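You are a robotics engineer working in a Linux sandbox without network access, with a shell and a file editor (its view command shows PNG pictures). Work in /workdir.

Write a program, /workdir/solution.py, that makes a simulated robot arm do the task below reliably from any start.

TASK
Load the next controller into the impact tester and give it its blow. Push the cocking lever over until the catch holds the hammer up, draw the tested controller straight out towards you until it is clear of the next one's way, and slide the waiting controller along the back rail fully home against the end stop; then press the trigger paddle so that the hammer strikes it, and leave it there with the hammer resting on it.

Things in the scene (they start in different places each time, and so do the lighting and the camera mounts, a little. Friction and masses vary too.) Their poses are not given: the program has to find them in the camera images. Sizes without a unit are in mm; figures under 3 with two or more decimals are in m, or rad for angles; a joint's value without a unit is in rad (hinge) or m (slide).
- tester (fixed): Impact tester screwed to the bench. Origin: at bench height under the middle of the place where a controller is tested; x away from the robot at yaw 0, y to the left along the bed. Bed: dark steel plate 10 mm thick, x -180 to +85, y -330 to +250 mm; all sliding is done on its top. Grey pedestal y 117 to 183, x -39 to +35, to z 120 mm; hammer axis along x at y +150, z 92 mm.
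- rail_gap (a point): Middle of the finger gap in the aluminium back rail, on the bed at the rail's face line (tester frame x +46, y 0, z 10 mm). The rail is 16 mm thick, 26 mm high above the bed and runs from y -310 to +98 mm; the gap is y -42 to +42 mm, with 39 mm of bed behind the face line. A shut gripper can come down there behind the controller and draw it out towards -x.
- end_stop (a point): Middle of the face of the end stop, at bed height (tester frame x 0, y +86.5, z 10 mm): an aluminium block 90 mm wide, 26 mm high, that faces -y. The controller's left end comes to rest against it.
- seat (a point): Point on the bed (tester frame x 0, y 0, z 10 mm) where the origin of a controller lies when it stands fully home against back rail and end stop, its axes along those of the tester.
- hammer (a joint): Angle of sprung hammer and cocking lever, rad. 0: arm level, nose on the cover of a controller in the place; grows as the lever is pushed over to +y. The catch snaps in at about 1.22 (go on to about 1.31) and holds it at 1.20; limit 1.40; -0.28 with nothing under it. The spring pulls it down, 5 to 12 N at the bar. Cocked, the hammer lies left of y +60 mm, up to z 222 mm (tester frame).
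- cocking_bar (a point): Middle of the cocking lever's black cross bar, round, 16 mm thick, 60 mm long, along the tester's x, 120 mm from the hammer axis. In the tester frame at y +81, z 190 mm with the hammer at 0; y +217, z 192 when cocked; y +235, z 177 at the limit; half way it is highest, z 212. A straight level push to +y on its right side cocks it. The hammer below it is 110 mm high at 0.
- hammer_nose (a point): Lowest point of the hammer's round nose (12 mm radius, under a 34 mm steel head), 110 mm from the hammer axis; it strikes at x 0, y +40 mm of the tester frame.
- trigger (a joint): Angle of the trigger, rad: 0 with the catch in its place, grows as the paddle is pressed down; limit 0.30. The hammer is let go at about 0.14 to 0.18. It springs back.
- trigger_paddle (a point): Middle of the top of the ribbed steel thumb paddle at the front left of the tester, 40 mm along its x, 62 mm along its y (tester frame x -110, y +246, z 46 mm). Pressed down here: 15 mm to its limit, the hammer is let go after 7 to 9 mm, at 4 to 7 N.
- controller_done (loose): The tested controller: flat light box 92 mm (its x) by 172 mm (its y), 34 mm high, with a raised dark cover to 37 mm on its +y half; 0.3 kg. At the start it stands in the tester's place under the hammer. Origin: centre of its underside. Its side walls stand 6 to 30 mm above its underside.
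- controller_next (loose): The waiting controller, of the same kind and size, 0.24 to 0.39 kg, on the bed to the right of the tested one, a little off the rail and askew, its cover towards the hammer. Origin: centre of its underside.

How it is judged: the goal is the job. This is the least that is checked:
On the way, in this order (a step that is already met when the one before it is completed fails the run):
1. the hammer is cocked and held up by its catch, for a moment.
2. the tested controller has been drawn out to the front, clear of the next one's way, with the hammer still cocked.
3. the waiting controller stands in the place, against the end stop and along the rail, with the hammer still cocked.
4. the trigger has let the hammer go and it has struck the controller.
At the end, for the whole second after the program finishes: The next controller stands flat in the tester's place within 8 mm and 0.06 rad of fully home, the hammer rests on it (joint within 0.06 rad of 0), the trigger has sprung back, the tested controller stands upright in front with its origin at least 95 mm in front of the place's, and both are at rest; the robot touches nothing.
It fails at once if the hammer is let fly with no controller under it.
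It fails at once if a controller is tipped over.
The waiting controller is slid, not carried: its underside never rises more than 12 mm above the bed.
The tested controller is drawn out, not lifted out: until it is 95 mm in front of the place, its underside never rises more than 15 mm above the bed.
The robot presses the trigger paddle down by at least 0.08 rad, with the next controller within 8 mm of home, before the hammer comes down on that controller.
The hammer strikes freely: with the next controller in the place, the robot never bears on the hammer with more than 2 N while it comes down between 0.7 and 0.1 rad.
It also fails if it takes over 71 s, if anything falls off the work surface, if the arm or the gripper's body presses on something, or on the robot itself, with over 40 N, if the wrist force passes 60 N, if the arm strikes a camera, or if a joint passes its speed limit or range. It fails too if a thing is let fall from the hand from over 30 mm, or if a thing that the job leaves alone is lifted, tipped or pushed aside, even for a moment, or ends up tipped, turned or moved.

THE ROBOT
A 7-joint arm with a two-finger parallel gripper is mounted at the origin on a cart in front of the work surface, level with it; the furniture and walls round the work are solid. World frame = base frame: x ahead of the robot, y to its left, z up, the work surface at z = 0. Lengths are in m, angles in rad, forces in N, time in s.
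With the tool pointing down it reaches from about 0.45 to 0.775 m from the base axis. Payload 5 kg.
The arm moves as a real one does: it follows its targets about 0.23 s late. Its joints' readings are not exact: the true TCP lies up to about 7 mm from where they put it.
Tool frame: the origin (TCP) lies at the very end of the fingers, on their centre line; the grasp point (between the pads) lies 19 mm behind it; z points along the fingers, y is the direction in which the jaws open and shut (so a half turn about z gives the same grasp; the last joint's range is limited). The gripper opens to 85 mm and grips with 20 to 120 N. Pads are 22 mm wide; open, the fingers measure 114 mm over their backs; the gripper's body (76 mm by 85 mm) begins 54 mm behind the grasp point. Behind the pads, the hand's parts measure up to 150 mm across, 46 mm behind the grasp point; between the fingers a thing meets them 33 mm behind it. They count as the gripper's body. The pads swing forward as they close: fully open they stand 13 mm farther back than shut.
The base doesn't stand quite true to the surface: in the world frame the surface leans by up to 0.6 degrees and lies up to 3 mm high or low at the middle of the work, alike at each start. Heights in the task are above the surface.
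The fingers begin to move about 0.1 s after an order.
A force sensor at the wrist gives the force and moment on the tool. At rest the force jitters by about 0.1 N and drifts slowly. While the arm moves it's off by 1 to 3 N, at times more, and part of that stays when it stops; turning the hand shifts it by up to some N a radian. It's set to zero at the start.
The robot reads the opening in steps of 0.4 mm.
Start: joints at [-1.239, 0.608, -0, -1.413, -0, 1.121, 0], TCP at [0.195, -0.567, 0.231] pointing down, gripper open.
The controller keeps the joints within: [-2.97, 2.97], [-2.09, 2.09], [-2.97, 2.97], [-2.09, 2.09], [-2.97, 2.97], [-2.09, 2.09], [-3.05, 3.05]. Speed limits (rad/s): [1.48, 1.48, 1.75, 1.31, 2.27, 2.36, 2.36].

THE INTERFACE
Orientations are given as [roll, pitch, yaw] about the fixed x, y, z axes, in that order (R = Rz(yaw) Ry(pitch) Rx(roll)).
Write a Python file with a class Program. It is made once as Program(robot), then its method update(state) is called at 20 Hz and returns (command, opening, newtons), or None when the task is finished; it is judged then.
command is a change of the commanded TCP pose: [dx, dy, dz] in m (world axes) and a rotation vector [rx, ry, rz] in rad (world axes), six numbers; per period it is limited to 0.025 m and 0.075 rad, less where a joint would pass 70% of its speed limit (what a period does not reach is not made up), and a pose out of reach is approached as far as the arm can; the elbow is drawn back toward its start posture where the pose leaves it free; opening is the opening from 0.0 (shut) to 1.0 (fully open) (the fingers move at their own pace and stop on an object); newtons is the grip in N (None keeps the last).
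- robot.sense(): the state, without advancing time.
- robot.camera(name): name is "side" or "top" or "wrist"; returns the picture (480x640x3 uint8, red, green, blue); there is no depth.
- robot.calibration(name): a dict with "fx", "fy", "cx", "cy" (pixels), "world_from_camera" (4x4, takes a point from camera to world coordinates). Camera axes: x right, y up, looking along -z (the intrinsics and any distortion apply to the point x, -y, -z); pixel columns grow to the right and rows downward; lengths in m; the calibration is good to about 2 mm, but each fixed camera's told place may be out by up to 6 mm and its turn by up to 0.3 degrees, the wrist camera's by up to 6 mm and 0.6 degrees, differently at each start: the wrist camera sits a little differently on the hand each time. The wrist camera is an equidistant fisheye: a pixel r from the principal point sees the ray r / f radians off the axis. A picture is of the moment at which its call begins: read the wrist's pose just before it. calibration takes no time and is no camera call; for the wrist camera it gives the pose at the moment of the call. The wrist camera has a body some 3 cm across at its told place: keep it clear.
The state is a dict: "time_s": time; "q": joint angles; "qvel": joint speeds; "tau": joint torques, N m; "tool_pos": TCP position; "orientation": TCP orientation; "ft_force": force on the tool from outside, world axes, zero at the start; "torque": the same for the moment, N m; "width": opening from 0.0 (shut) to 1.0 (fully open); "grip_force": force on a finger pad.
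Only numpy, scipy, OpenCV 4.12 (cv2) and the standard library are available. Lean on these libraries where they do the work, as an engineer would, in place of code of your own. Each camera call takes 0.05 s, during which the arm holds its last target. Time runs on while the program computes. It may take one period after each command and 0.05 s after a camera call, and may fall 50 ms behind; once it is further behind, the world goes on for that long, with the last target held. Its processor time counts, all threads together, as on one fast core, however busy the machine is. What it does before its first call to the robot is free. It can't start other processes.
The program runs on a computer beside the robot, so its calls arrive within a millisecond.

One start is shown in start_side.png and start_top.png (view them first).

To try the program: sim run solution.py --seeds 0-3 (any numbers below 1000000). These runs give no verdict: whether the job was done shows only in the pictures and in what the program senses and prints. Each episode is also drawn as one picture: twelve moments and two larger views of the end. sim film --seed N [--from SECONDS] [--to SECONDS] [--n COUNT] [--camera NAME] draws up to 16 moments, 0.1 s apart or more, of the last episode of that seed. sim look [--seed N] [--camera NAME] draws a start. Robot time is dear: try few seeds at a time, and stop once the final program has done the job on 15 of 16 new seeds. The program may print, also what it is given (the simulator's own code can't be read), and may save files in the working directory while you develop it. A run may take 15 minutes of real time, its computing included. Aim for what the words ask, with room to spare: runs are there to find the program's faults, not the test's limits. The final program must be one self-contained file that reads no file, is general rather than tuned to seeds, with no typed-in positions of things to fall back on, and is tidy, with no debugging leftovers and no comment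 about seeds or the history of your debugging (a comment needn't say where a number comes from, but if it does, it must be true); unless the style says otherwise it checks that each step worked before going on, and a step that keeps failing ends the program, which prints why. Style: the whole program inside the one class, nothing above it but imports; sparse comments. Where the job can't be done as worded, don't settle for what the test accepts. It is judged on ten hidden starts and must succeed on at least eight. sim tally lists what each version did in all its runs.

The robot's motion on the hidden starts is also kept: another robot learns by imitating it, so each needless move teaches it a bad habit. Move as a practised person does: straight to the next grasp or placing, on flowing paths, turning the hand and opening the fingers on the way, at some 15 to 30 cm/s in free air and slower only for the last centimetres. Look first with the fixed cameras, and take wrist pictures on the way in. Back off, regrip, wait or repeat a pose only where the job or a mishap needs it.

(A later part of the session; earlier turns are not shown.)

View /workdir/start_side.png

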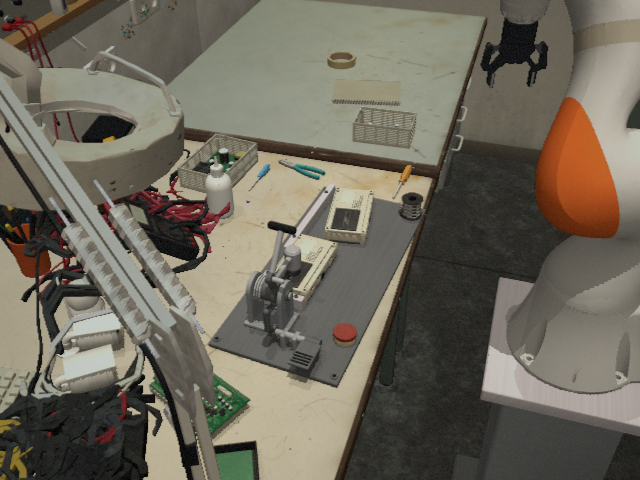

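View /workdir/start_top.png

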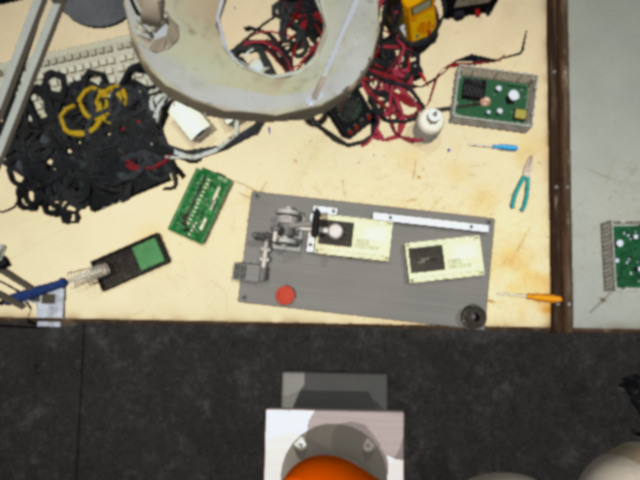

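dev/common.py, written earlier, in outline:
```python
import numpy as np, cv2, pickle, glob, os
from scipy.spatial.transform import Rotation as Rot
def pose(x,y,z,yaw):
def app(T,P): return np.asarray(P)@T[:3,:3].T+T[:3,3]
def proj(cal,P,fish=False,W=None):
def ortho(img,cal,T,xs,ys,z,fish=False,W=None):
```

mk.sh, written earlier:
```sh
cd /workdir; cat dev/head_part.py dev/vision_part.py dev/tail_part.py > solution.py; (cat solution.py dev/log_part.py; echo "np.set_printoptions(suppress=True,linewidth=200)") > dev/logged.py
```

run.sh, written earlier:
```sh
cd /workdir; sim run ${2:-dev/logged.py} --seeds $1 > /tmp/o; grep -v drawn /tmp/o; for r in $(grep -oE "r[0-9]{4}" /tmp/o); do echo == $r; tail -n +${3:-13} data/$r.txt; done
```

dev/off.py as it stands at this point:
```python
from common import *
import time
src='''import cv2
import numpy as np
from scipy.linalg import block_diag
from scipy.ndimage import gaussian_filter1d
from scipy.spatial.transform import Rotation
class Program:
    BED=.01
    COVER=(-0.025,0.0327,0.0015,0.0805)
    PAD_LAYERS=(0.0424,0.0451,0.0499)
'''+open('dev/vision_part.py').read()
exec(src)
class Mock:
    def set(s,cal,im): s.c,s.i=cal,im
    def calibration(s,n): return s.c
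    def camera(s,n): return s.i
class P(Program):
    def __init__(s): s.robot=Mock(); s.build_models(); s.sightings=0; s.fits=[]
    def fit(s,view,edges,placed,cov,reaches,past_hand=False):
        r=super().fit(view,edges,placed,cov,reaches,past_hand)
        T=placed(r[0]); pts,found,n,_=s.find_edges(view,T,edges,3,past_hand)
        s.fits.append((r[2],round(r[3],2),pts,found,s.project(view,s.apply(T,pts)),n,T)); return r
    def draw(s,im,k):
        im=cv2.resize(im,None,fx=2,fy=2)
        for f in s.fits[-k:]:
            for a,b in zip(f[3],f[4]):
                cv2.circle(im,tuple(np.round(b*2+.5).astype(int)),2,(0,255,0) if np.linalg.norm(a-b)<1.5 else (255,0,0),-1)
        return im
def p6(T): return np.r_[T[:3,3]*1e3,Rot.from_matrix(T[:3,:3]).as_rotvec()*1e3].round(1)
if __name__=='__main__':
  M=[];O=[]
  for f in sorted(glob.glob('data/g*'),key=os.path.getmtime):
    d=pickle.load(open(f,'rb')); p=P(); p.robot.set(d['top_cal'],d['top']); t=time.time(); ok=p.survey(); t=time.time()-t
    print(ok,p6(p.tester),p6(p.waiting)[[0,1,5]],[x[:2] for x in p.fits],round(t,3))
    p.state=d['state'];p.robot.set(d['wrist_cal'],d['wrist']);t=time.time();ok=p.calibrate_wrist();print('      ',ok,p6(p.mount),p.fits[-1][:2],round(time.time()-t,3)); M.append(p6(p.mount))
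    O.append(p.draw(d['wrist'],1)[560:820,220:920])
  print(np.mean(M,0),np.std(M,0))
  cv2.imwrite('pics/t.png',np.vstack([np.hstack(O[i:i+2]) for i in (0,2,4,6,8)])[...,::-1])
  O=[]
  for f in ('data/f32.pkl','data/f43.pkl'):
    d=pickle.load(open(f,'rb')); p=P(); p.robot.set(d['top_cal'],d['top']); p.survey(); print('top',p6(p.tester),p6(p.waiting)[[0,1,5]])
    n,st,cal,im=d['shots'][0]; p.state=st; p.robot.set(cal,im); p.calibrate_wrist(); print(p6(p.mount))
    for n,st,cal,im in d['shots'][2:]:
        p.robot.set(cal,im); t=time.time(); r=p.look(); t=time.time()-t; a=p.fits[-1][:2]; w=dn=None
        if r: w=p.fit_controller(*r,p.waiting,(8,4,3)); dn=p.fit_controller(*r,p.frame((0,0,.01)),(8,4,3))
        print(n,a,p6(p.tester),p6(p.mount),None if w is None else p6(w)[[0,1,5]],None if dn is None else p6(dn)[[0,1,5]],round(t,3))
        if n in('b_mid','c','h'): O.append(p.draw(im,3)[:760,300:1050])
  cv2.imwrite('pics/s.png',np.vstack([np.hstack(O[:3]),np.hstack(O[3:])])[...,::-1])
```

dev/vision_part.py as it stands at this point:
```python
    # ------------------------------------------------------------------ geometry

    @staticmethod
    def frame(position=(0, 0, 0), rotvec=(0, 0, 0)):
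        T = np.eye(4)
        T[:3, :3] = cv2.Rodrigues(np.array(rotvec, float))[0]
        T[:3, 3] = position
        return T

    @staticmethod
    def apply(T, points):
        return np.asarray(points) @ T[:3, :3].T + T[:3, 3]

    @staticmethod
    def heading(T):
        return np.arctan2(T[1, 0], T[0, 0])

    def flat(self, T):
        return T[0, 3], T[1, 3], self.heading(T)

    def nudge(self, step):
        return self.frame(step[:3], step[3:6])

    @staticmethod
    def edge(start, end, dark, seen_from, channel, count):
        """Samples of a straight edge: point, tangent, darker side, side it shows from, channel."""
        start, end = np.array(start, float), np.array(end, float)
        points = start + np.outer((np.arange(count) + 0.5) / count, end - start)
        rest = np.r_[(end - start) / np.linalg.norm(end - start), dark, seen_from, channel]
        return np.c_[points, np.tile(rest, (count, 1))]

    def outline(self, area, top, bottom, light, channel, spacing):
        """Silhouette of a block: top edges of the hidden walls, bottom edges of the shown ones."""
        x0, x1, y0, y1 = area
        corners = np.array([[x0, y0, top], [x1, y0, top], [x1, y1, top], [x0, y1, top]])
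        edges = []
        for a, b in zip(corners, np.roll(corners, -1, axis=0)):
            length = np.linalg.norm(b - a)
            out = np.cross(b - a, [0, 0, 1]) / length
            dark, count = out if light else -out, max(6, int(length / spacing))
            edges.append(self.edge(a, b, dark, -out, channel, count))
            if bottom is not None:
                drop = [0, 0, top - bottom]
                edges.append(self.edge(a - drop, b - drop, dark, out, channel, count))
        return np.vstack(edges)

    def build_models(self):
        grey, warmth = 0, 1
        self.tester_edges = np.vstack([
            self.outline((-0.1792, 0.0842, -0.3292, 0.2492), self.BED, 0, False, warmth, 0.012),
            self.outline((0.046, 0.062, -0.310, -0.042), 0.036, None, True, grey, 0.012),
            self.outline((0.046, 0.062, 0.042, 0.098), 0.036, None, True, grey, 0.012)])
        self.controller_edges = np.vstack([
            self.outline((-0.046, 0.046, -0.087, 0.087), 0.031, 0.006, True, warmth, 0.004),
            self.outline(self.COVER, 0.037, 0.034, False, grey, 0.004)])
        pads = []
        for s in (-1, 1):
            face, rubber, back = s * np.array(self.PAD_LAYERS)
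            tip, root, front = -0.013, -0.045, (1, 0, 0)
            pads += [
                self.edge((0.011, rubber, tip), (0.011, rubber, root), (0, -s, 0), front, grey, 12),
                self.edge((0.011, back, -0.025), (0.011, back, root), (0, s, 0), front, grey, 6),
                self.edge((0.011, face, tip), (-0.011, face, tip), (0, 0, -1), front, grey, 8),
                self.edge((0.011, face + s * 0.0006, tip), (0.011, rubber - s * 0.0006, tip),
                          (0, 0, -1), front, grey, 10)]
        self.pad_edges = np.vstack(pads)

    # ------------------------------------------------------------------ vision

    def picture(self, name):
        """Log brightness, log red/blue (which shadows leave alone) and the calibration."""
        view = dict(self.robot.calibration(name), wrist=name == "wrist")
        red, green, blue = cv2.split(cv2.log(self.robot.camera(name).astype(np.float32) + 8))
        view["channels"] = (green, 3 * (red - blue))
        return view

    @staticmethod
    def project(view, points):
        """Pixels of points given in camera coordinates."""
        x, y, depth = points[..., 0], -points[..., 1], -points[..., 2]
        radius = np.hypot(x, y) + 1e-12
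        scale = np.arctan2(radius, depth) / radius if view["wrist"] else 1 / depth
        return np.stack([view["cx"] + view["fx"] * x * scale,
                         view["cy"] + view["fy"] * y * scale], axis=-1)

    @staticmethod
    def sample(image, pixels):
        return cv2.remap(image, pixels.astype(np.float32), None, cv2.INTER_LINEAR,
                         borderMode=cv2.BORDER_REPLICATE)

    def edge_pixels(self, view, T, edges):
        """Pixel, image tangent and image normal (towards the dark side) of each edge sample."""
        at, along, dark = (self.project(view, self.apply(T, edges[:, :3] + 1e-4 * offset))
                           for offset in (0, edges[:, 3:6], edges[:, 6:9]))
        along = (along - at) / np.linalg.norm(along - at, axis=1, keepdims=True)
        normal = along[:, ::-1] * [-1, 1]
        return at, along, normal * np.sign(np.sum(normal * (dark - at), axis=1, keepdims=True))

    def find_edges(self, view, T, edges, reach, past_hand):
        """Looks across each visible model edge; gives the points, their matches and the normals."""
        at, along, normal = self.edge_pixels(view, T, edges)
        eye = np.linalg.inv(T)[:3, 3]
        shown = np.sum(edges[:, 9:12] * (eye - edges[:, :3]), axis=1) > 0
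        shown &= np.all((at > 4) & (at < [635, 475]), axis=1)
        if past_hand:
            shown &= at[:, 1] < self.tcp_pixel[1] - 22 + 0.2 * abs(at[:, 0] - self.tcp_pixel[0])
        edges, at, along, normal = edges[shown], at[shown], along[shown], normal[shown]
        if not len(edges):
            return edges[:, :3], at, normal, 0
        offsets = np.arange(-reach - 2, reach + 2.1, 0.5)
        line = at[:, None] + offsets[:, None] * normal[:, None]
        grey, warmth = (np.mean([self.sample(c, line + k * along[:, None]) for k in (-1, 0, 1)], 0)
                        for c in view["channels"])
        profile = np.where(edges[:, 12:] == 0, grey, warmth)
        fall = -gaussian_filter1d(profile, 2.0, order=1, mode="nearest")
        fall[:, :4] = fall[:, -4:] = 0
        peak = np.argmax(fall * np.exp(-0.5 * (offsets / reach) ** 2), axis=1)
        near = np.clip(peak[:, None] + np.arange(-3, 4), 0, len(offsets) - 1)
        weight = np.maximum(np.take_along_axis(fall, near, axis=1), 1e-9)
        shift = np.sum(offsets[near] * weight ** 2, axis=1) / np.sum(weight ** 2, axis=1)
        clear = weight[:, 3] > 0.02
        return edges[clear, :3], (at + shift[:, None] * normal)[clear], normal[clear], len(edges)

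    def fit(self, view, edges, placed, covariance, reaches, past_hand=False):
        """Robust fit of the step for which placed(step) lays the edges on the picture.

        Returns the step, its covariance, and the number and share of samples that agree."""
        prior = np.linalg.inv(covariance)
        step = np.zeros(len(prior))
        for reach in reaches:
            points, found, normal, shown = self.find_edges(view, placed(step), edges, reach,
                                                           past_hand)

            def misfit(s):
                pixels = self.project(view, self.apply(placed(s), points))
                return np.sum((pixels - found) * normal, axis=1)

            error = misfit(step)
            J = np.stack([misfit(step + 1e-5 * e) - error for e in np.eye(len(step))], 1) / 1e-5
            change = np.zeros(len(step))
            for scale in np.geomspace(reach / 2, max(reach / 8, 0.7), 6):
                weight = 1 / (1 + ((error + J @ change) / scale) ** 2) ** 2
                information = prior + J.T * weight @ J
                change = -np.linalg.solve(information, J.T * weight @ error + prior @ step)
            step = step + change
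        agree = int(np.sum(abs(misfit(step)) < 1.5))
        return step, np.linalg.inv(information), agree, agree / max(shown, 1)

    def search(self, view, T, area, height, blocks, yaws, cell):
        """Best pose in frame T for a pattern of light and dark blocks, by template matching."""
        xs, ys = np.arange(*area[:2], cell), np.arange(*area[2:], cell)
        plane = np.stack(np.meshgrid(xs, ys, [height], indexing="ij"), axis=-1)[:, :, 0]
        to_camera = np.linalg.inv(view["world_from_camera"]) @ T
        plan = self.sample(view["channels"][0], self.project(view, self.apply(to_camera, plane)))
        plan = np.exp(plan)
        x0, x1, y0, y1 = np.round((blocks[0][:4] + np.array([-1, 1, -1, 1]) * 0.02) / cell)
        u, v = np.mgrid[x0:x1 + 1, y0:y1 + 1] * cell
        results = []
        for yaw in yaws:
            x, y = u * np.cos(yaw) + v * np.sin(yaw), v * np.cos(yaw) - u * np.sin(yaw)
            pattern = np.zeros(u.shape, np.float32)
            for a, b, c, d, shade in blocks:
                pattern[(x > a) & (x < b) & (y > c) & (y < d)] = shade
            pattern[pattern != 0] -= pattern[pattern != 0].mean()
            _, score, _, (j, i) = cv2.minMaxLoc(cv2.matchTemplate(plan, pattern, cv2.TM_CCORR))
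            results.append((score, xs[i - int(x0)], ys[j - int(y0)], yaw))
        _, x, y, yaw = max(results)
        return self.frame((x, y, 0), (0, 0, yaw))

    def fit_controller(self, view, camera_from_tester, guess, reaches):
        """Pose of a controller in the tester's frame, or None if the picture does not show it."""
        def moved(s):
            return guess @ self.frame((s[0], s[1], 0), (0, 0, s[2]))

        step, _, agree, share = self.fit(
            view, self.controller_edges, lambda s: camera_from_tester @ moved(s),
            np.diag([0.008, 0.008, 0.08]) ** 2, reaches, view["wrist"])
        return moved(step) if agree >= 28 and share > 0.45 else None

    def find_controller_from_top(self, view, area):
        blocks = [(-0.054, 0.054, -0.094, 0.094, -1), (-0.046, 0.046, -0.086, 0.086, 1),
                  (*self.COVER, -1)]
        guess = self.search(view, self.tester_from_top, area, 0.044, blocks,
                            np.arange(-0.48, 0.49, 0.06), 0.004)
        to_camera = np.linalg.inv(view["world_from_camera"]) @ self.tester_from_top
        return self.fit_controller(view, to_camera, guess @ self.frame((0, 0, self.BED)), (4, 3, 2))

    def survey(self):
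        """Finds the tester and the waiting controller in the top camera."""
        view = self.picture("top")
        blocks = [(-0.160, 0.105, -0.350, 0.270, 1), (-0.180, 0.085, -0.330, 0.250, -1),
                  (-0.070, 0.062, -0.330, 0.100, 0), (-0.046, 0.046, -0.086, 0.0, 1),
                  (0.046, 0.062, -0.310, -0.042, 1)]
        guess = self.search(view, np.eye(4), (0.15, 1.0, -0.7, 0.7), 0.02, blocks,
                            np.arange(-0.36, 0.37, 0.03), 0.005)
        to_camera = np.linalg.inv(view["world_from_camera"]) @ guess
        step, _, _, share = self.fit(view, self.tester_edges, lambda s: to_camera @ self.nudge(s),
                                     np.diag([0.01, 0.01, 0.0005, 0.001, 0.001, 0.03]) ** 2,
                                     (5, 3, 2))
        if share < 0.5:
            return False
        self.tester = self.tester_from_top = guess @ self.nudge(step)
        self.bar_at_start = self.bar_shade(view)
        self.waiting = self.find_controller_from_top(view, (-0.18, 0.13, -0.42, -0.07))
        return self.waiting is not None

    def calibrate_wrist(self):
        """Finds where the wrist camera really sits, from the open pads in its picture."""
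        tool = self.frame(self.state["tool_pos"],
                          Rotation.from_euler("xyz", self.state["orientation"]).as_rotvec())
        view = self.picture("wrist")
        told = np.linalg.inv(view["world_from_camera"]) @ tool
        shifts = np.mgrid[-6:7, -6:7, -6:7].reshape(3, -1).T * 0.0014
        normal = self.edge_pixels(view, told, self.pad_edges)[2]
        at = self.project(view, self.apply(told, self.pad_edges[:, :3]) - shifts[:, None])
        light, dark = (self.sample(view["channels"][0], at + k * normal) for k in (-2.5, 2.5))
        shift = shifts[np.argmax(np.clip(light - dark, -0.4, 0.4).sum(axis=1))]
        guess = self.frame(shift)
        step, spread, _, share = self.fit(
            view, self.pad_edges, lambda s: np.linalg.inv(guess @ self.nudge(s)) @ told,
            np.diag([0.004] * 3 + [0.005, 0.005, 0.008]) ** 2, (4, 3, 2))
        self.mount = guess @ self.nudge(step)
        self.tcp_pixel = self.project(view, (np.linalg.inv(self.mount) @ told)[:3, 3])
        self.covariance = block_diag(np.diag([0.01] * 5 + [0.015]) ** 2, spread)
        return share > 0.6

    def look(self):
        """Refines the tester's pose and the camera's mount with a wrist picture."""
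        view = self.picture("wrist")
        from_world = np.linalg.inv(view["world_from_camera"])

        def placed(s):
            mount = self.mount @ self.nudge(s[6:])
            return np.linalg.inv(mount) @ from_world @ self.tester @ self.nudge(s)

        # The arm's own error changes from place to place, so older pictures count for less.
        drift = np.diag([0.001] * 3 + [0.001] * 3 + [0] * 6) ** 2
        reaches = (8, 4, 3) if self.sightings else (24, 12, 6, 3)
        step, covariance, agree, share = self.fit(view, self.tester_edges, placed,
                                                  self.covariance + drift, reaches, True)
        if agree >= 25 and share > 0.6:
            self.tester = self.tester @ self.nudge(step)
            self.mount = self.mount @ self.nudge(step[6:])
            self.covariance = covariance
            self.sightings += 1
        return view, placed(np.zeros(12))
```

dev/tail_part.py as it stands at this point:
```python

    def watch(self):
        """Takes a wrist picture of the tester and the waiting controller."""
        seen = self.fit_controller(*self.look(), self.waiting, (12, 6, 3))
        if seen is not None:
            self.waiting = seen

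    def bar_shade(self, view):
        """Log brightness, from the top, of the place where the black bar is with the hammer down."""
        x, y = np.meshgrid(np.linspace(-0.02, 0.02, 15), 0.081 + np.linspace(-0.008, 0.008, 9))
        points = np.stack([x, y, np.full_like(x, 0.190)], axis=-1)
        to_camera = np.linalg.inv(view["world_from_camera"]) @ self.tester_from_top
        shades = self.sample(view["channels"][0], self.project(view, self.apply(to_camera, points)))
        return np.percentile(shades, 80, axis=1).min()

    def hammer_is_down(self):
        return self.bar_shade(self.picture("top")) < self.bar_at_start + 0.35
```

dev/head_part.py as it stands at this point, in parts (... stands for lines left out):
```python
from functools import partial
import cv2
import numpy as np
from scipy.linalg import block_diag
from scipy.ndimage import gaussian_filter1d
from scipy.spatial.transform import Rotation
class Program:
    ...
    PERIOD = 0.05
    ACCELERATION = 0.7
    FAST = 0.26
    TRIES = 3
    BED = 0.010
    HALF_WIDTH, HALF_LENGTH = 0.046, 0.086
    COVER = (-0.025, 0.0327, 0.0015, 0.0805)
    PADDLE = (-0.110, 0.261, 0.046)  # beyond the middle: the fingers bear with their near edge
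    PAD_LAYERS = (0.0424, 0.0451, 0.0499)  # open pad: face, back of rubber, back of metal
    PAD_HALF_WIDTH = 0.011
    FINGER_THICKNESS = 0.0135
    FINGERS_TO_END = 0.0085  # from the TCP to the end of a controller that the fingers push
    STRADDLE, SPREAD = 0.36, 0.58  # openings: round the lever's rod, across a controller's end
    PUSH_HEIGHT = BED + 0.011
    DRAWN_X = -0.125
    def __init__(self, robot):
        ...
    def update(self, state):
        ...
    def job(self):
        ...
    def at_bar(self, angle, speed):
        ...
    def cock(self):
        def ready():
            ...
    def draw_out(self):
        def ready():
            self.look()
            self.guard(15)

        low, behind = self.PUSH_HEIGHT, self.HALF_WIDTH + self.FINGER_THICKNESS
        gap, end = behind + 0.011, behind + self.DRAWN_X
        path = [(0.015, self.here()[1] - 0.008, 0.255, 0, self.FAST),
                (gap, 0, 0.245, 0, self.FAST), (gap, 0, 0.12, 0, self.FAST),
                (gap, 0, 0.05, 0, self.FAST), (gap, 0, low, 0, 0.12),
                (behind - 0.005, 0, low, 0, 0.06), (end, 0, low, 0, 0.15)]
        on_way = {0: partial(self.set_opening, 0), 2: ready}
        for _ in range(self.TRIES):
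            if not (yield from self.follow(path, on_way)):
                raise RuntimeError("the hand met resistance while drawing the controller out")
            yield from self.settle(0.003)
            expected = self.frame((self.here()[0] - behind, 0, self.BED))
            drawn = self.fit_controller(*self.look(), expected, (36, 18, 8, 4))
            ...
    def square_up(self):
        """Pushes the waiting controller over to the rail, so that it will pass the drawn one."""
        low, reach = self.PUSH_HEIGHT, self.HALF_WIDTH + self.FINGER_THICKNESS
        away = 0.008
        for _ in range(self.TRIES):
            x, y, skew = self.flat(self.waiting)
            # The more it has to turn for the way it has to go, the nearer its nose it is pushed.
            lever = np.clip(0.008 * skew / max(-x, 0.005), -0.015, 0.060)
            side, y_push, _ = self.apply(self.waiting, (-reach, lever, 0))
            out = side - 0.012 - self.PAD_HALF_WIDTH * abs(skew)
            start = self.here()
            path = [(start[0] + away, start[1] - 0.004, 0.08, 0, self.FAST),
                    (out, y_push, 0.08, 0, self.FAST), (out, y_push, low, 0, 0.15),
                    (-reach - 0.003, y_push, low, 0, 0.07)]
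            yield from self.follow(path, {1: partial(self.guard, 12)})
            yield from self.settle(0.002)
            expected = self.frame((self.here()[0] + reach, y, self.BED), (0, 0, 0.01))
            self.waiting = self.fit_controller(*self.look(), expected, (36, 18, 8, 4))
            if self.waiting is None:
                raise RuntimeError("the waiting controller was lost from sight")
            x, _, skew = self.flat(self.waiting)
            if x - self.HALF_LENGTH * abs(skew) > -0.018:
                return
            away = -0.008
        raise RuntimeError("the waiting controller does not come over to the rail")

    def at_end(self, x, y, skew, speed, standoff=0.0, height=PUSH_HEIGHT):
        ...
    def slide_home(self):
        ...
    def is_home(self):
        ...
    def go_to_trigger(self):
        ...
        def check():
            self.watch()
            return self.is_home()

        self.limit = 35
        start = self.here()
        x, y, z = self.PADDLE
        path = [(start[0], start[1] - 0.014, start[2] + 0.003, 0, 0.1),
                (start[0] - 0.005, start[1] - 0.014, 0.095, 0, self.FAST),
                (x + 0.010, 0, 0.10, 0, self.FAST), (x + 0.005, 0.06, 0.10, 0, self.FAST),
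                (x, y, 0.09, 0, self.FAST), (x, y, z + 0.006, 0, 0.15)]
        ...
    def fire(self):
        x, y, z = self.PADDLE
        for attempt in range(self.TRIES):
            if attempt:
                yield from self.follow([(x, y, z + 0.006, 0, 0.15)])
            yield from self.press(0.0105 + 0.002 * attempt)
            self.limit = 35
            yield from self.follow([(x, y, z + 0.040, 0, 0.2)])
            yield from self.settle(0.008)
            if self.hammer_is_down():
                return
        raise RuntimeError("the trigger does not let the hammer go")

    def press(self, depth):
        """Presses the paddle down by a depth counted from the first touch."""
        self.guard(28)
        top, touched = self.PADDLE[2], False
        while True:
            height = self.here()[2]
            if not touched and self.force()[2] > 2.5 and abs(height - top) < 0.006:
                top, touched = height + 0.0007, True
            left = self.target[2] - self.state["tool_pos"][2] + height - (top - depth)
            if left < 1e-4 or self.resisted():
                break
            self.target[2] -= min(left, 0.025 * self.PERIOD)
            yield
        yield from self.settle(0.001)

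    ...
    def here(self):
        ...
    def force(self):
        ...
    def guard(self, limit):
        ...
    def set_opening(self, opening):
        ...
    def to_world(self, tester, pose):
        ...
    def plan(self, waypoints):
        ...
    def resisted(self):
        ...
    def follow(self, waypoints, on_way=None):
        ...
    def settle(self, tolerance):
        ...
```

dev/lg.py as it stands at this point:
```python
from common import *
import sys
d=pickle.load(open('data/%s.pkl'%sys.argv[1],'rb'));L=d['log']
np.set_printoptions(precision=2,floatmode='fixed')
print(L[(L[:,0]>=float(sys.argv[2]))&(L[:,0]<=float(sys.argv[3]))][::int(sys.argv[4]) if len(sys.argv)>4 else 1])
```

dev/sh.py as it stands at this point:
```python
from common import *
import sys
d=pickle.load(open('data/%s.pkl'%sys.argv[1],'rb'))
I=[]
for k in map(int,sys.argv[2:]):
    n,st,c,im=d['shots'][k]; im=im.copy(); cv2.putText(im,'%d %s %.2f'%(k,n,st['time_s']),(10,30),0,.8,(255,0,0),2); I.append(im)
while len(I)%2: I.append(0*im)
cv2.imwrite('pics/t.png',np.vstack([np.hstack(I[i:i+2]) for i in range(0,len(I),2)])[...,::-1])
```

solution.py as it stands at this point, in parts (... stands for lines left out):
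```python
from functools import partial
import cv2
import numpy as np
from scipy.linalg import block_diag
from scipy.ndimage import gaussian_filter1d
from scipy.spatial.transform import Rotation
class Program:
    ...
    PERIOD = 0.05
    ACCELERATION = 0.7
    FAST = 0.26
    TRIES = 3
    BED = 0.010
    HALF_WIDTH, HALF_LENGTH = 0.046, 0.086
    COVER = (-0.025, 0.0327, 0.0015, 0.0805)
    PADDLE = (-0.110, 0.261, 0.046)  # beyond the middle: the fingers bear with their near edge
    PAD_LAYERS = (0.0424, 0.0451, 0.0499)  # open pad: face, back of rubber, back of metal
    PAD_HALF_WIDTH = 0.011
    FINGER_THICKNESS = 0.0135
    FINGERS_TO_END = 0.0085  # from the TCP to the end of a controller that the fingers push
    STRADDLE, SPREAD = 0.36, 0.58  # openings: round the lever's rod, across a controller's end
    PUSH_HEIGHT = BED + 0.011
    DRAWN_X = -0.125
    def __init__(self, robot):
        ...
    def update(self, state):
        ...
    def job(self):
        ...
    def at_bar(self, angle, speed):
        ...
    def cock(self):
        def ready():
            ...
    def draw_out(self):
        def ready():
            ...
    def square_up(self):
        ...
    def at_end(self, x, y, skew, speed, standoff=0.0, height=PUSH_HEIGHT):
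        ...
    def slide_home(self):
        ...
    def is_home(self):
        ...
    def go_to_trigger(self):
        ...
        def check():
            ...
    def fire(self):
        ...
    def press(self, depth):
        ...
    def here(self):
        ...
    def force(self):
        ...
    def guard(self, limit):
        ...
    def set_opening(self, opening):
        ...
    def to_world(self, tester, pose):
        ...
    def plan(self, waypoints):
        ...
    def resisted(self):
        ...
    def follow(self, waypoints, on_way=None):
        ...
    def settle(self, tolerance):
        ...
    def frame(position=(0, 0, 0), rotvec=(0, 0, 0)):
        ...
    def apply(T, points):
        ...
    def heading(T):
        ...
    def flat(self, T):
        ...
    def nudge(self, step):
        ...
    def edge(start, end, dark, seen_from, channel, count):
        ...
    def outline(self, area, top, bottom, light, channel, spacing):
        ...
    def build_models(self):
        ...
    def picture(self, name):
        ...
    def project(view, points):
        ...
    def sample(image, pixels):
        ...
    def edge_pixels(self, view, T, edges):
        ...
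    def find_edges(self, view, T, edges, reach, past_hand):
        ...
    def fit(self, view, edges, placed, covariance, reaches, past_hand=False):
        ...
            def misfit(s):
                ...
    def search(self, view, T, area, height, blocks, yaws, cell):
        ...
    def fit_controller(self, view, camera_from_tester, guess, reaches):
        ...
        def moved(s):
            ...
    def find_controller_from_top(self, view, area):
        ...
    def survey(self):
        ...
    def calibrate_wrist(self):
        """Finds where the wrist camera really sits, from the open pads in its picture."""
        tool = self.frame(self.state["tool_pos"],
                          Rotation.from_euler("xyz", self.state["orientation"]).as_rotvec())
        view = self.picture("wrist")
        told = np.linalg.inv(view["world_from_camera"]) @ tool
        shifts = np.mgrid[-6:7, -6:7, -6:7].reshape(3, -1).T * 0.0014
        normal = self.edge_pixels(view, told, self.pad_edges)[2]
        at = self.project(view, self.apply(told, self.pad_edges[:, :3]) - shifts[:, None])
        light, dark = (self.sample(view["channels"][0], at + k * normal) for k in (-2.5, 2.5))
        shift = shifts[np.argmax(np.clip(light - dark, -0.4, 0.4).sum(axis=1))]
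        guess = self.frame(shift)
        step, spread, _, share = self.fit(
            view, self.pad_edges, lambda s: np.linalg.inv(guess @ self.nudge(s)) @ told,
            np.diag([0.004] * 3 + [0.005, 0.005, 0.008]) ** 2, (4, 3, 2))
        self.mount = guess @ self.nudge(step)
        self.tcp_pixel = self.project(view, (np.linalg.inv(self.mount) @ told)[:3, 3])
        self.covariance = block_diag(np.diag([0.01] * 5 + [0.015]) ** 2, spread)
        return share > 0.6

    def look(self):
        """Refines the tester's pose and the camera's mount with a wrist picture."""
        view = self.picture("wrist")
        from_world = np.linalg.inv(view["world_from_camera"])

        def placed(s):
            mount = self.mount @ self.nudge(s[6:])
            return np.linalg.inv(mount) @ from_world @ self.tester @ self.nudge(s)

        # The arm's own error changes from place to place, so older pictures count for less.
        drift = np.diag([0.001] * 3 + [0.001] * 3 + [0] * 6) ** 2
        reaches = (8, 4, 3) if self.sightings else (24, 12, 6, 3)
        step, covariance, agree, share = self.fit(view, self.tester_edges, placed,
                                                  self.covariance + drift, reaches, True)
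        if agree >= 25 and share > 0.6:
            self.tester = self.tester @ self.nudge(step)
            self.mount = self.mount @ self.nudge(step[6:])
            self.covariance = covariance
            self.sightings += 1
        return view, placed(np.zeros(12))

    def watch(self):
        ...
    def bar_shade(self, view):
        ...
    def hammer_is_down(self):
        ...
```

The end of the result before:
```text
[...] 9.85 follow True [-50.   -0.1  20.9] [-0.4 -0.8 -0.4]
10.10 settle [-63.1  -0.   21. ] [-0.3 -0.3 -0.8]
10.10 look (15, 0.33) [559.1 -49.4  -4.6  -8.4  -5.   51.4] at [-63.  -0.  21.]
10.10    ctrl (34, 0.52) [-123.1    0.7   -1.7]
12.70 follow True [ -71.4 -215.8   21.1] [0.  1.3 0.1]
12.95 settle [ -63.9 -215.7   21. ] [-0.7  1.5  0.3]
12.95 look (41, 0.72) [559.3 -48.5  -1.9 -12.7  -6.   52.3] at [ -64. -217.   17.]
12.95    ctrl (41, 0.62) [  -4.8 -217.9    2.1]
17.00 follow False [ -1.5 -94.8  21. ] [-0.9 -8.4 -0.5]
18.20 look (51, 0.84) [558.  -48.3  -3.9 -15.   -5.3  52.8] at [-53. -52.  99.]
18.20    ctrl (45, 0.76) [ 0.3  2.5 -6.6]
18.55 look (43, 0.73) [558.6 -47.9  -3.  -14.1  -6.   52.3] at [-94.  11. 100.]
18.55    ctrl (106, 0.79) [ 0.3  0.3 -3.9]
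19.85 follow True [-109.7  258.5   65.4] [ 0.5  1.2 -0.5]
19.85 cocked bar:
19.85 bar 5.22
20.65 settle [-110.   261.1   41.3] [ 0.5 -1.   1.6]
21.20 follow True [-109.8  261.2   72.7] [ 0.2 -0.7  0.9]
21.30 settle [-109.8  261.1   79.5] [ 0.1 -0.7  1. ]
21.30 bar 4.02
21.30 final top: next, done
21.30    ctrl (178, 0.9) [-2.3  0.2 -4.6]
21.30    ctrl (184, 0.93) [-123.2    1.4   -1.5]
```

```bash
cd /workdir; python3 - <<'E'
p='dev/vision_part.py';s=open(p).read()
def rep(a,b,n=1):
    global s
    assert s.count(a)>=1,a
    s=s.replace(a,b)
rep("abs(misfit(step)) < 1.5","abs(misfit(step)) < max(1.5, reaches[-1] / 2)")
rep("agree >= 28 and share > 0.45","agree >= 24 and share > 0.4")
open(p,'w').write(s)
p='dev/tail_part.py';s=open(p).read()
rep("    def bar_shade",'''    def see_close(self, expected):
        """Pose of the controller at the fingers; from so low, too little of the tester shows."""
        view = self.picture("wrist")
        to_camera = np.linalg.inv(view["world_from_camera"] @ self.mount) @ self.tester
        return self.fit_controller(view, to_camera, expected, (40, 20, 10, 7))

    def bar_shade''')
open(p,'w').write(s)
p='dev/head_part.py';s=open(p).read()
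rep("self.fit_controller(*self.look(), expected, (36, 18, 8, 4))","self.see_close(expected)")
rep("abs(height - top) < 0.006","abs(height - top) < 0.009")
rep("(x, y, z + 0.006, 0, 0.15)","(x, y, z + 0.008, 0, 0.15)")
open(p,'w').write(s)
E
sh dev/mk.sh; cat > dev/t5.py <<'E'
import sys; sys.path.insert(0,'.')
from off import Mock,p6
from common import *
import solution
class P(solution.Program):
    def __init__(s): s.robot=Mock(); s.build_models(); s.sightings=0; s.fits=[]
    def fit(s,view,edges,placed,cov,reaches,past_hand=False):
        r=super().fit(view,edges,placed,cov,reaches,past_hand)
        T=placed(r[0]); pts,found,n,_=s.find_edges(view,T,edges,reaches[-1],past_hand)
        s.fits.append((r[2],round(r[3],2),pts,found,s.project(view,s.apply(T,pts)),n,T)); return r
O=[]
for r,y in (('r5755',-.2245),('r0529',-.218)):
    d=pickle.load(open('data/%s.pkl'%r,'rb')); p=P(); W=[s for s in d['shots'] if s[0]=='wrist']
    p.state=W[0][1];p.robot.set(*W[0][2:]);p.calibrate_wrist();p.tester=d['tester'];p.mount=d['mount']
    for k,e in ((5,(-.1226,0)),(6,(-.0045,y))):
        p.robot.set(*W[k][2:]); 
        for dx,dy,a in ((0,0,0),(.006,.006,.05),(-.005,-.01,-.05),(0,.012,.1),(0,0,0)):
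            T=p.see_close(p.frame((e[0]+dx,e[1]+dy,.01),(0,0,a))); print(r,k,p.fits[-1][:2],None if T is None else p6(T)[[0,1,5]])
        im=W[k][3].copy()
        for a,b in zip(*p.fits[-1][3:5]): cv2.circle(im,tuple(np.round(b).astype(int)),1,(0,255,0) if np.linalg.norm(a-b)<3.5 else (255,0,0),-1)
        O.append(im)
cv2.imwrite('pics/t.png',np.vstack([np.hstack(O[:2]),np.hstack(O[2:])])[...,::-1])
E
python3 dev/t5.py; python3 dev/lg.py r0529 10 14.5 2
```

View /workdir/pics/t.png

```text
r5755 5 (55, 0.83) [-122.7   -1.2   -0.6]
r5755 5 (55, 0.83) [-122.7   -1.2   -0.6]
r5755 5 (55, 0.83) [-122.7   -1.2   -0.6]
r5755 5 (55, 0.83) [-122.7   -1.2   -0.4]
r5755 5 (55, 0.83) [-122.7   -1.2   -0.6]
r5755 6 (96, 0.9) [  -2.8 -234.4   19. ]
r5755 6 (76, 0.7) [  -3.3 -220.6   15.2]
r5755 6 (96, 0.9) [  -2.8 -234.4   18.9]
r5755 6 (76, 0.7) [  -3.3 -220.6   15.3]
r5755 6 (96, 0.9) [  -2.8 -234.4   19. ]
r0529 5 (38, 0.58) [-122.5   -1.    -2.7]
r0529 5 (38, 0.58) [-122.5   -1.    -2.8]
r0529 5 (38, 0.57) [-130.    -0.2  -48.8]
r0529 5 (38, 0.58) [-122.5   -1.    -2.7]
r0529 5 (38, 0.58) [-122.5   -1.    -2.7]
r0529 6 (46, 0.7) [  -4.  -218.7    3. ]
r0529 6 (46, 0.7) [  -4.  -218.7    3. ]
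r0529 6 (46, 0.7) [  -4.  -218.7    2.9]
r0529 6 (46, 0.7) [  -4.  -218.7    3.2]
r0529 6 (46, 0.7) [  -4.  -218.7    3. ]
[[  10.00  -60.33   -0.07   20.95  -65.50    0.00   21.00   -0.49    0.01   -0.94   -0.00   -0.00    0.15]
 [  10.10  -63.14   -0.03   20.98  -65.34   -0.06   21.92   -0.27   -0.33   -0.76   -0.00   -0.00    0.07]
 [  10.25  -64.78   -0.03   21.07  -64.14   -0.53   28.76    0.10   -0.15   -1.15   -0.00   -0.00    0.02]
 [  10.35  -65.01   -0.08   22.41  -61.72   -1.47   42.52   -0.35   -0.41   -1.62   -0.00   -0.00    0.08]
 [  10.45  -64.36   -0.41   27.37  -58.88   -3.64   60.21   -0.70    0.12   -2.07    0.00   -0.00    0.22]
 [  10.55  -62.59   -1.20   37.34  -58.38  -10.14   71.99   -0.58    0.09   -1.38    0.00   -0.00    0.35]
 [  10.65  -60.46   -3.31   50.23  -60.18  -21.28   78.48    0.13    0.20   -1.41    0.00    0.00    0.38]
 [  10.75  -59.37   -8.13   62.10  -64.66  -38.64   80.00   -0.03    0.74    0.25    0.00    0.00    0.35]
 [  10.85  -60.09  -17.02   70.75  -71.15  -62.26   80.00    0.34    0.56    0.97    0.00    0.00    0.37]
 [  10.95  -62.89  -31.04   75.66  -78.04  -87.33   80.00    0.48    0.33    0.31    0.00    0.00    0.49]
 [  11.05  -67.47  -50.14   78.04  -84.93 -112.40   80.00   -0.53    1.27   -0.53    0.00    0.00    0.60]
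 [  11.15  -73.16  -72.38   79.12  -91.82 -137.47   80.00   -0.50   -0.14   -0.50    0.00    0.00    0.67]
 [  11.25  -79.43  -96.16   79.61  -98.71 -162.54   80.00    0.72   -0.20   -1.12    0.00    0.00    0.70]
 [  11.35  -86.02 -120.65   79.83 -104.95 -185.24   80.00   -0.67   -0.13   -1.26    0.00    0.00    0.71]
 [  11.45  -92.70 -145.19   79.92 -109.31 -201.10   77.62   -0.33   -0.98   -0.26    0.00   -0.00    0.69]
 [  11.55  -99.03 -167.86   79.67 -111.93 -210.62   70.16    0.06    0.26   -0.18    0.00   -0.00    0.60]
 [  11.65 -104.32 -186.35   77.67 -113.20 -215.26   57.34   -0.90   -0.09   -0.40    0.00   -0.00    0.47]
 [  11.75 -108.26 -199.68   72.22 -113.14 -215.71   42.37    0.10    0.68    0.03    0.00   -0.00    0.37]
 [  11.85 -110.70 -208.04   62.87 -109.25 -215.71   30.15   -0.35    0.52    0.54    0.00   -0.00    0.34]
 [  11.95 -111.38 -212.30   50.94 -103.87 -215.71   24.88    0.04    1.13   -0.80    0.00   -0.00    0.34]
 [  12.05 -109.67 -214.19   39.82  -97.47 -215.71   22.13   -0.37    0.88   -1.10    0.00   -0.00    0.29]
 [  12.15 -105.98 -215.07   31.74  -90.56 -215.71   21.08   -0.39    1.94   -1.56    0.00   -0.00    0.24]
 [  12.25 -100.89 -215.45   26.58  -83.56 -215.71   21.00   -0.41    1.45   -1.34   -0.00   -0.00    0.24]
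 [  12.35  -94.80 -215.64   23.63  -76.56 -215.71   21.00   -0.51    1.45    0.13   -0.00   -0.00    0.24]
 [  12.45  -88.19 -215.75   22.19  -69.56 -215.71   21.00   -1.01    1.99   -0.04   -0.00   -0.00    0.25]
 [  12.55  -81.37 -215.77   21.50  -63.46 -215.71   21.00   -0.69    1.10    0.32   -0.00   -0.00    0.26]
 [  12.65  -74.51 -215.78   21.20  -62.50 -215.71   21.00   -0.43    1.39   -0.10   -0.00   -0.00    0.25]
 [  12.75  -68.81 -215.77   21.08  -62.50 -215.71   21.00   -0.03    1.19   -0.39   -0.00    0.00    0.17]
 [  12.85  -65.52 -215.72   21.01  -62.50 -215.71   21.00   -0.36    1.31   -0.04   -0.00    0.00    0.09]
 [  12.95  -64.29 -216.62   17.39  -63.03 -216.68   18.33   -0.68    1.50    0.33   -0.00   -0.00    0.04]
 [  13.10  -63.38 -216.62   17.46  -64.06 -217.11   25.20   -0.46    1.56   -1.23   -0.00   -0.00    0.01]
 [  13.20  -63.42 -216.71   18.80  -66.14 -218.00   39.02   -0.09    1.15   -1.08   -0.00   -0.00    0.07]
 [  13.30  -64.03 -216.95   23.80  -68.51 -219.75   57.18    0.28    1.28   -1.41    0.00   -0.00    0.19]
 [  13.40  -65.39 -217.69   33.91  -67.70 -225.21   70.08   -0.18    1.50   -1.58    0.00   -0.00    0.31]
 [  13.50  -66.64 -219.58   47.23  -63.55 -234.57   77.52   -0.24    1.86   -0.98    0.00   -0.00    0.34]
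 [  13.60  -66.44 -223.71   59.76  -55.56 -248.85   80.00   -0.12    2.52    0.08    0.00   -0.00    0.34]
 [  13.70  -63.75 -231.08   69.18  -43.82 -268.65   80.00   -0.34    2.77   -0.04    0.00    0.00    0.43]
 [  13.80  -57.79 -242.63   74.79  -30.90 -290.45   80.00   -0.46    2.81    0.09    0.16    0.00    0.64]
 [  13.90  -48.57 -258.65   77.58  -20.94 -307.24   79.48   -0.07    1.40   -0.08    0.33    0.00    0.85]
 [  14.00  -37.79 -276.96   78.87  -14.40 -318.28   74.41    0.00    0.00    0.00    0.51    0.00    0.90]
 [  14.10  -27.88 -293.96   78.54  -10.70 -324.52   64.32    0.24    0.15    0.52    0.58    0.00    0.79]
 [  14.20  -20.17 -307.46   75.26   -9.59 -326.40   49.69    0.35   -1.02    0.45    0.58    0.00    0.61]
 [  14.30  -14.91 -316.70   67.92   -9.59 -326.40   34.84    0.16   -0.61   -0.17    0.58    0.00    0.43]
 [  14.40  -11.97 -321.95   56.90   -9.59 -325.48   24.86    1.03   -0.88   -0.34    0.58    0.00    0.33]
 [  14.50  -10.62 -324.37   44.47   -9.60 -320.78   21.31    0.51   -0.73   -1.55    0.58    0.00    0.27]]
```

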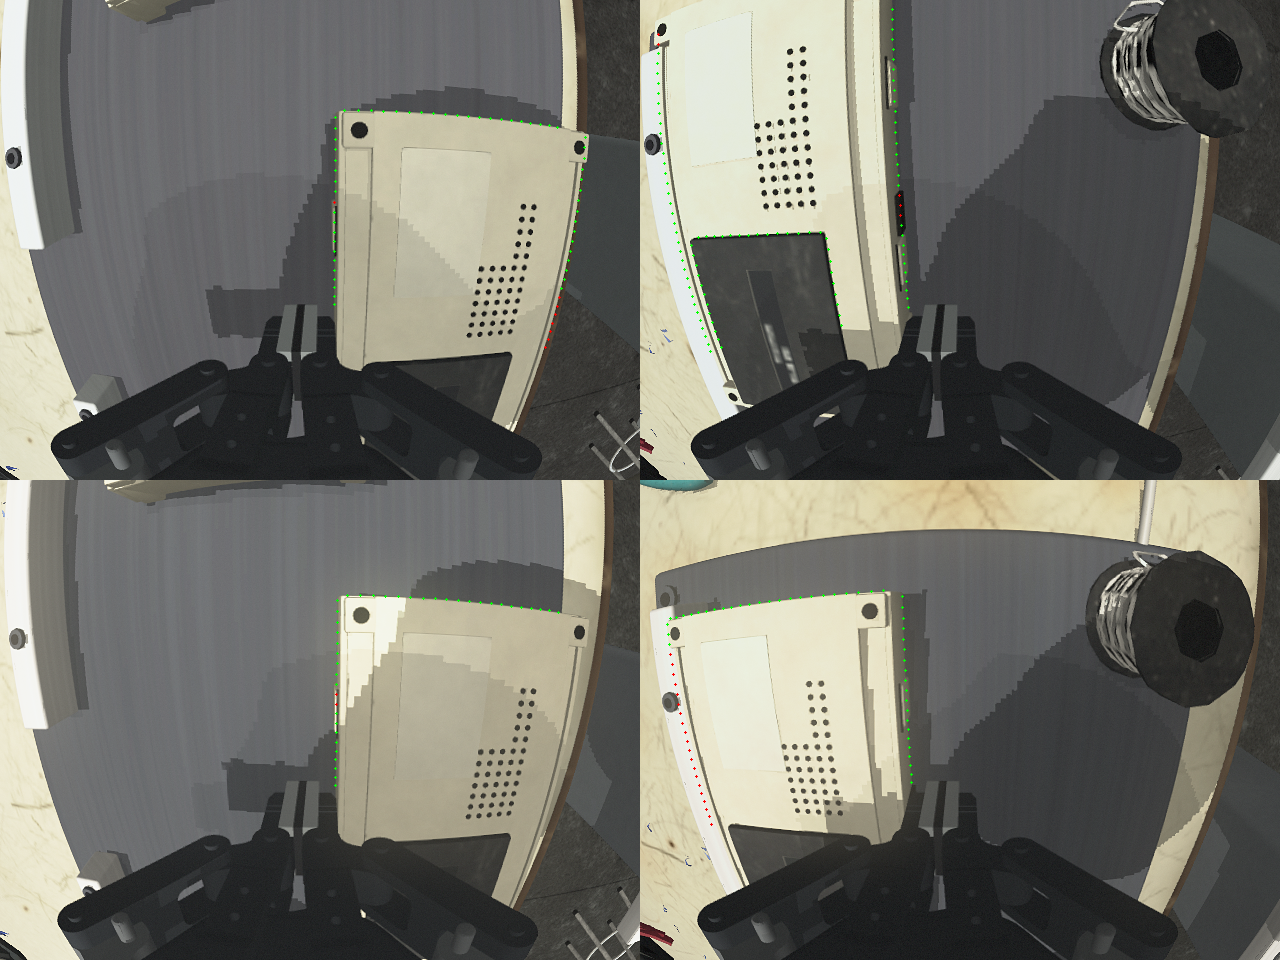

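```bash
cd /workdir; python3 - <<'E'
p='dev/head_part.py';s=open(p).read()
def rep(a,b,n=1):
    global s
    assert s.count(a)>=1,a
    s=s.replace(a,b)
rep("(-reach - 0.003, y_push, low, 0, 0.07)]","(-reach - 0.003, y_push + 0.8 * self.HALF_WIDTH * skew, low, 0, 0.08)]")
open(p,'w').write(s)
p='dev/tail_part.py';s=open(p).read()
rep("(40, 20, 10, 7)","(56, 28, 14, 7)")
open(p,'w').write(s)
E
sh dev/mk.sh; python3 dev/t5.py; (cat dev/logged.py; cat <<'E'
L=Program
class Program(L):
    def follow(s,w,on_way=None):
        if getattr(s,'cut',False):
            s.cut=False; w=[p for p in w if p[1]<-0.14]; on_way={0.2:on_way[0.2],1:on_way[1]}
        return (yield from super().follow(w,on_way))
    def job(s):
        s.survey(); s.calibrate_wrist()
        yield from s.cock(); yield from s.draw_out(); yield from s.square_up(); s.cut=True
        yield from s.slide_home()
        x,y,z=s.here(); s.limit=30
        yield from s.follow([(x,y-.012,z+.003,0,.1),(x,y-.012,.12,0,.2),(0.012,-0.03,.15,0,.2)],{1:s.watch}); yield from s.settle(.002); s.watch(); s.watch()
E
) > dev/halt.py; sh dev/run.sh 3-4 dev/halt.py 16
```

```text
r5755 5 (55, 0.83) [-122.7   -1.2   -0.4]
r5755 5 (55, 0.83) [-122.7   -1.2   -0.4]
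r5755 5 (54, 0.82) [-122.7   -1.2   -0.4]
r5755 5 (54, 0.82) [-122.8   -1.2   -0.2]
r5755 5 (55, 0.83) [-122.7   -1.2   -0.4]
r5755 6 (96, 0.9) [  -2.8 -234.4   19. ]
r5755 6 (96, 0.9) [  -2.8 -234.4   19. ]
r5755 6 (96, 0.9) [  -2.8 -234.4   18.9]
r5755 6 (76, 0.7) [  -3.3 -220.6   16.7]
r5755 6 (96, 0.9) [  -2.8 -234.4   19. ]
r0529 5 (38, 0.58) [-122.5   -1.    -2.7]
r0529 5 (38, 0.58) [-122.5   -1.    -2.7]
r0529 5 (37, 0.56) [-122.5   -1.    -2.7]
r0529 5 (38, 0.58) [-122.5   -1.    -2.6]
r0529 5 (38, 0.58) [-122.5   -1.    -2.7]
r0529 6 (46, 0.7) [  -4.  -218.7    3. ]
r0529 6 (46, 0.7) [  -4.  -218.7    3. ]
r0529 6 (46, 0.7) [  -4.  -218.7    2.9]
r0529 6 (46, 0.7) [  -4.  -218.7    3.2]
r0529 6 (46, 0.7) [  -4.  -218.7    3. ]
seed 3: ran (19.8 s)
  peaks (forces smoothed over 0.04 s; joint_speed as a share of its limit): {'wrist_N': 9.98, 'joint_speed': 0.55}
  printed:
    r1561
seed 4: ran (19.7 s)
  peaks (forces smoothed over 0.04 s; joint_speed as a share of its limit): {'wrist_N': 9.58, 'joint_speed': 0.46}
  printed:
    r2630
2 run
== r1561
10.00    ctrl (57, 0.86) [-122.8   -0.2    1. ]
12.20 follow True [ -74.7 -173.    22. ] [-0.6 -0.2  0.6]
12.50 settle [ -63.9 -171.3   21.1] [-0.4  0.   0.8]
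12.50    ctrl (70, 0.66) [  -4.2 -226.9   28.5]
15.90 follow True [  -2.9 -155.6   21. ] [-0.3  1.5 -0.6]
16.35 settle [  -3.2 -142.    21. ] [ 0.4  0.4 -0.2]
17.10 look (48, 0.92) [538.7 -54.3  -4.3 -20.5  -2.5   6.4] at [  -1. -153.   77.]
17.10    ctrl (18, 0.78) None
17.95 follow True [ 10.2 -49.5 145.3] [-0.1  2.4 -1.2]
18.30 settle [ 11.9 -31.3 149.7] [ 0.5  1.8 -1.3]
18.30 look (50, 0.77) [539.4 -53.8  -1.7 -18.   -2.6   6.1] at [ 11. -31. 147.]
18.30    ctrl (147, 1.0) [ -2.1 -46.8  24.5]
18.30 look (50, 0.77) [539.3 -54.   -1.3 -17.9  -3.1   6.2] at [ 11. -31. 147.]
18.30    ctrl (147, 1.0) [ -2.  -46.7  24.9]
18.30 final top: next, done
18.30    ctrl (38, 0.19) None
18.30    ctrl (64, 0.32) None
== r2630
10.10    ctrl (40, 0.61) [-123.    -1.1   -1. ]
12.25 follow True [ -72.  -161.1   21.9] [ 0.4  1.3 -0. ]
12.50 settle [ -64.  -159.8   21.1] [-0.4  0.6  0.8]
12.50    ctrl (97, 0.9) [  -2.5 -216.8   18.7]
15.75 follow True [  -3.  -166.8   21. ] [-0.5  1.5  0.4]
16.25 settle [  -3.2 -151.8   21. ] [-0.4  0.2  0.7]
17.00 look (53, 0.9) [559.8 -26.1  -3.5  -3.8  -4.9 -89.9] at [  -2. -162.   74.]
17.00    ctrl (6, 0.5) None
17.90 follow True [ 10.3 -49.3 145.6] [-0.2  3.1 -0.5]
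18.20 settle [ 11.9 -31.9 149.6] [ 0.2  1.3 -0.2]
18.20 look (52, 0.78) [560.6 -25.9  -3.4  -3.7  -5.6 -90.2] at [ 11. -32. 149.]
18.20    ctrl (150, 1.0) [ -2.5 -54.8  22. ]
18.20 look (51, 0.77) [560.6 -25.8  -3.3  -3.5  -6.  -90.2] at [ 11. -32. 149.]
18.20    ctrl (151, 1.0) [ -2.5 -54.9  21.7]
18.20 final top: next, done
18.20    ctrl (48, 0.24) None
18.20    ctrl (46, 0.23) None
```

```bash
cd /workdir; cat > dev/t6.py <<'E'
import sys; sys.path.insert(0,'.')
from off import Mock,p6
from common import *
src=open('solution.py').read()
def make(tilt,mrot,tdrift):
    s=src.replace("np.diag([0.01] * 5 + [0.015])","np.diag([0.01] * 3 + [%g]*2+ [0.015])"%tilt).replace("[0.005, 0.005, 0.008]","[%g,%g,0.008]"%(mrot,mrot)).replace("[0.001] * 3 + [0.001] * 3","[0.001] * 3 + [%g]*2+[0.001]"%tdrift)
    g={};exec(s,g)
    class P(g['Program']):
        def __init__(s): s.robot=Mock(); s.build_models(); s.sightings=0
    return P
R=[(r,pickle.load(open('data/%s.pkl'%r,'rb'))) for r in 'r6789 r5755 r5809 r5240 r0529 r1561 r2630'.split()]
for cfg in [(.01,.005,.001),(.004,.008,.0003),(.002,.01,.0001)]:
  print(cfg);P=make(*cfg)
  for r,d in R:
    p=P();p.robot.set(*d['shots'][0][2:]);p.survey();W=[s for s in d['shots'] if s[0]=='wrist']
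    p.state=W[0][1];p.robot.set(*W[0][2:]);p.calibrate_wrist();T=[]
    for w in W[1:]:
        if w[1]['tool_pos'][2]<.04: continue
        p.robot.set(*w[2:]);p.look();T.append(p.tester)
    L=d['log'];k=np.where((L[:,2]>240)&(L[:,9]>6))[0]
    h=[np.nan]*2
    if len(k): x=p.apply(d['tester'],L[k[0]-1:k[0]+1,1:4].mean(0)/1e3);h=[p.apply(np.linalg.inv(t),x)[2]*1e3 for t in (T[3],T[-1])]
    print('  ',r,np.round(h,1),p6(T[3]),p6(T[-1]),p6(p.mount))
E
python3 dev/t6.py
```

```text
(0.01, 0.005, 0.001)
   r6789 [48.7 47.8] [551.5  17.7  -3.3  -2.7  -8.9  88.8] [551.1  18.9  -2.4  -3.1  -8.4  87.8] [ 3.5  3.4 -2.1  0.4  0.7 -2. ]
   r5755 [49.3 48.3] [551.1 -42.7  -3.7  -3.2  -7.4 -30.2] [550.8 -42.1  -2.9  -2.5  -7.4 -30.5] [-2.4  2.3 -6.4  0.1 -0.8 -5.2]
   r5809 [48.8 48.2] [553.4  13.5  -3.5  -1.9  -4.9 -57.7] [553.6  14.2  -3.   -1.7  -4.2 -58.5] [ 1.4  0.9 -3.3  1.7  2.3 -6. ]
   r5240 [49.8 48.3] [545.8  21.9  -5.   -3.3  -1.5  53.5] [545.5  23.8  -3.5  -3.8  -0.   53.7] [ 1.7  2.6 -3.1  0.5  1.9  3.2]
   r0529 [51.  49.1] [559.1 -49.4  -4.6  -8.4  -5.   51.3] [558.6 -47.1  -3.1  -7.3  -4.1  50.9] [-2.8  1.9 -3.9 -4.4  1.4 -2. ]
   r1561 [nan nan] [540.3 -55.   -2.3 -23.4  -3.9   8. ] [539.3 -54.   -1.3 -17.9  -3.1   6.2] [-0.9  0.9 -4.4  1.6 -0.6 -2.8]
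   r2630 [nan nan] [560.8 -25.7  -3.5  -2.6  -6.1 -89.7] [560.6 -25.8  -3.3  -3.5  -6.  -90.2] [-0.4 -1.7  2.   0.9 -0.4 -9.6]
(0.004, 0.008, 0.0003)
   r6789 [48.  47.1] [551.   17.9  -3.5  -1.5  -4.1  89.9] [550.8  19.2  -2.6  -1.6  -4.1  89.1] [ 3.1  3.6 -2.1 -1.1 -2.  -1.5]
   r5755 [48.5 47.7] [550.6 -42.4  -3.8  -1.6  -3.2 -29. ] [550.6 -41.9  -3.1  -1.2  -3.4 -29.2] [-2.8  2.4 -6.4 -1.1 -3.5 -4.8]
   r5809 [48.6 48. ] [553.3  13.6  -3.6  -1.3  -2.7 -57.5] [553.6  14.2  -3.   -1.5  -2.5 -58.2] [ 1.3  0.9 -3.2  1.5  1.7 -5.9]
   r5240 [49.4 47.8] [545.9  22.1  -5.   -1.8  -1.4  53.4] [545.5  23.9  -3.4  -2.3  -0.6  53.7] [ 1.7  2.7 -3.1 -0.6  2.3  3.3]
   r0529 [49.4 47.9] [558.7 -48.5  -4.6  -3.3  -2.5  52. ] [558.4 -46.5  -3.3  -2.7  -2.1  51.8] [-3.   2.5 -4.1 -8.6 -0.3 -1.7]
   r1561 [nan nan] [539.7 -53.7  -0.9 -10.7  -1.9  10.6] [538.7 -53.3  -0.4  -8.7  -1.4   8.4] [-1.2  1.5 -4.6 -3.1 -2.9 -2.7]
   r2630 [nan nan] [560.4 -25.5  -3.6  -1.1  -2.7 -88.7] [560.2 -25.5  -3.3  -2.1  -2.8 -89. ] [-0.8 -1.6  2.  -0.1 -3.  -9.2]
(0.002, 0.01, 0.0001)
   r6789 [47.4 46.6] [550.7  18.1  -3.5  -0.4  -1.3  90.7] [550.7  19.4  -2.7  -0.5  -1.4  90.1] [ 2.8  3.7 -2.1 -2.2 -4.  -1.2]
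   r5755 [48.  47.4] [550.3 -42.2  -3.8  -0.5  -1.  -28.2] [550.5 -41.7  -3.2  -0.3  -1.1 -28.3] [-3.1  2.5 -6.4 -1.9 -5.2 -4.5]
   r5809 [48.2 47.6] [553.1  13.7  -3.7  -0.5  -0.9 -57. ] [553.5  14.3  -3.   -0.6  -0.9 -57.6] [ 1.2  1.1 -3.1  0.6  0.7 -5.7]
   r5240 [49.  47.4] [545.8  22.3  -5.   -0.6  -0.5  53.6] [545.5  24.   -3.4  -0.9  -0.2  53.9] [ 1.7  2.9 -3.2 -2.   2.1  3.4]
   r0529 [48.5 47.3] [558.5 -48.1  -4.6  -0.9  -0.8  52.7] [558.3 -46.2  -3.4  -0.7  -0.7  52.4] [ -3.2   2.8  -4.2 -10.5  -1.4  -1.5]
   r1561 [nan nan] [539.9 -54.2   3.4  -1.8  -0.3  12.2] [538.7 -53.2   0.4  -1.3  -0.5   9.6] [-0.9  1.5 -4.7 -3.2 -0.7 -3.4]
   r2630 [nan nan] [560.2 -25.3  -3.6  -0.3  -0.8 -88.1] [559.9 -25.3  -3.3  -0.8  -0.9 -88.1] [-1.1 -1.4  2.  -1.2 -4.8 -8.9]
```

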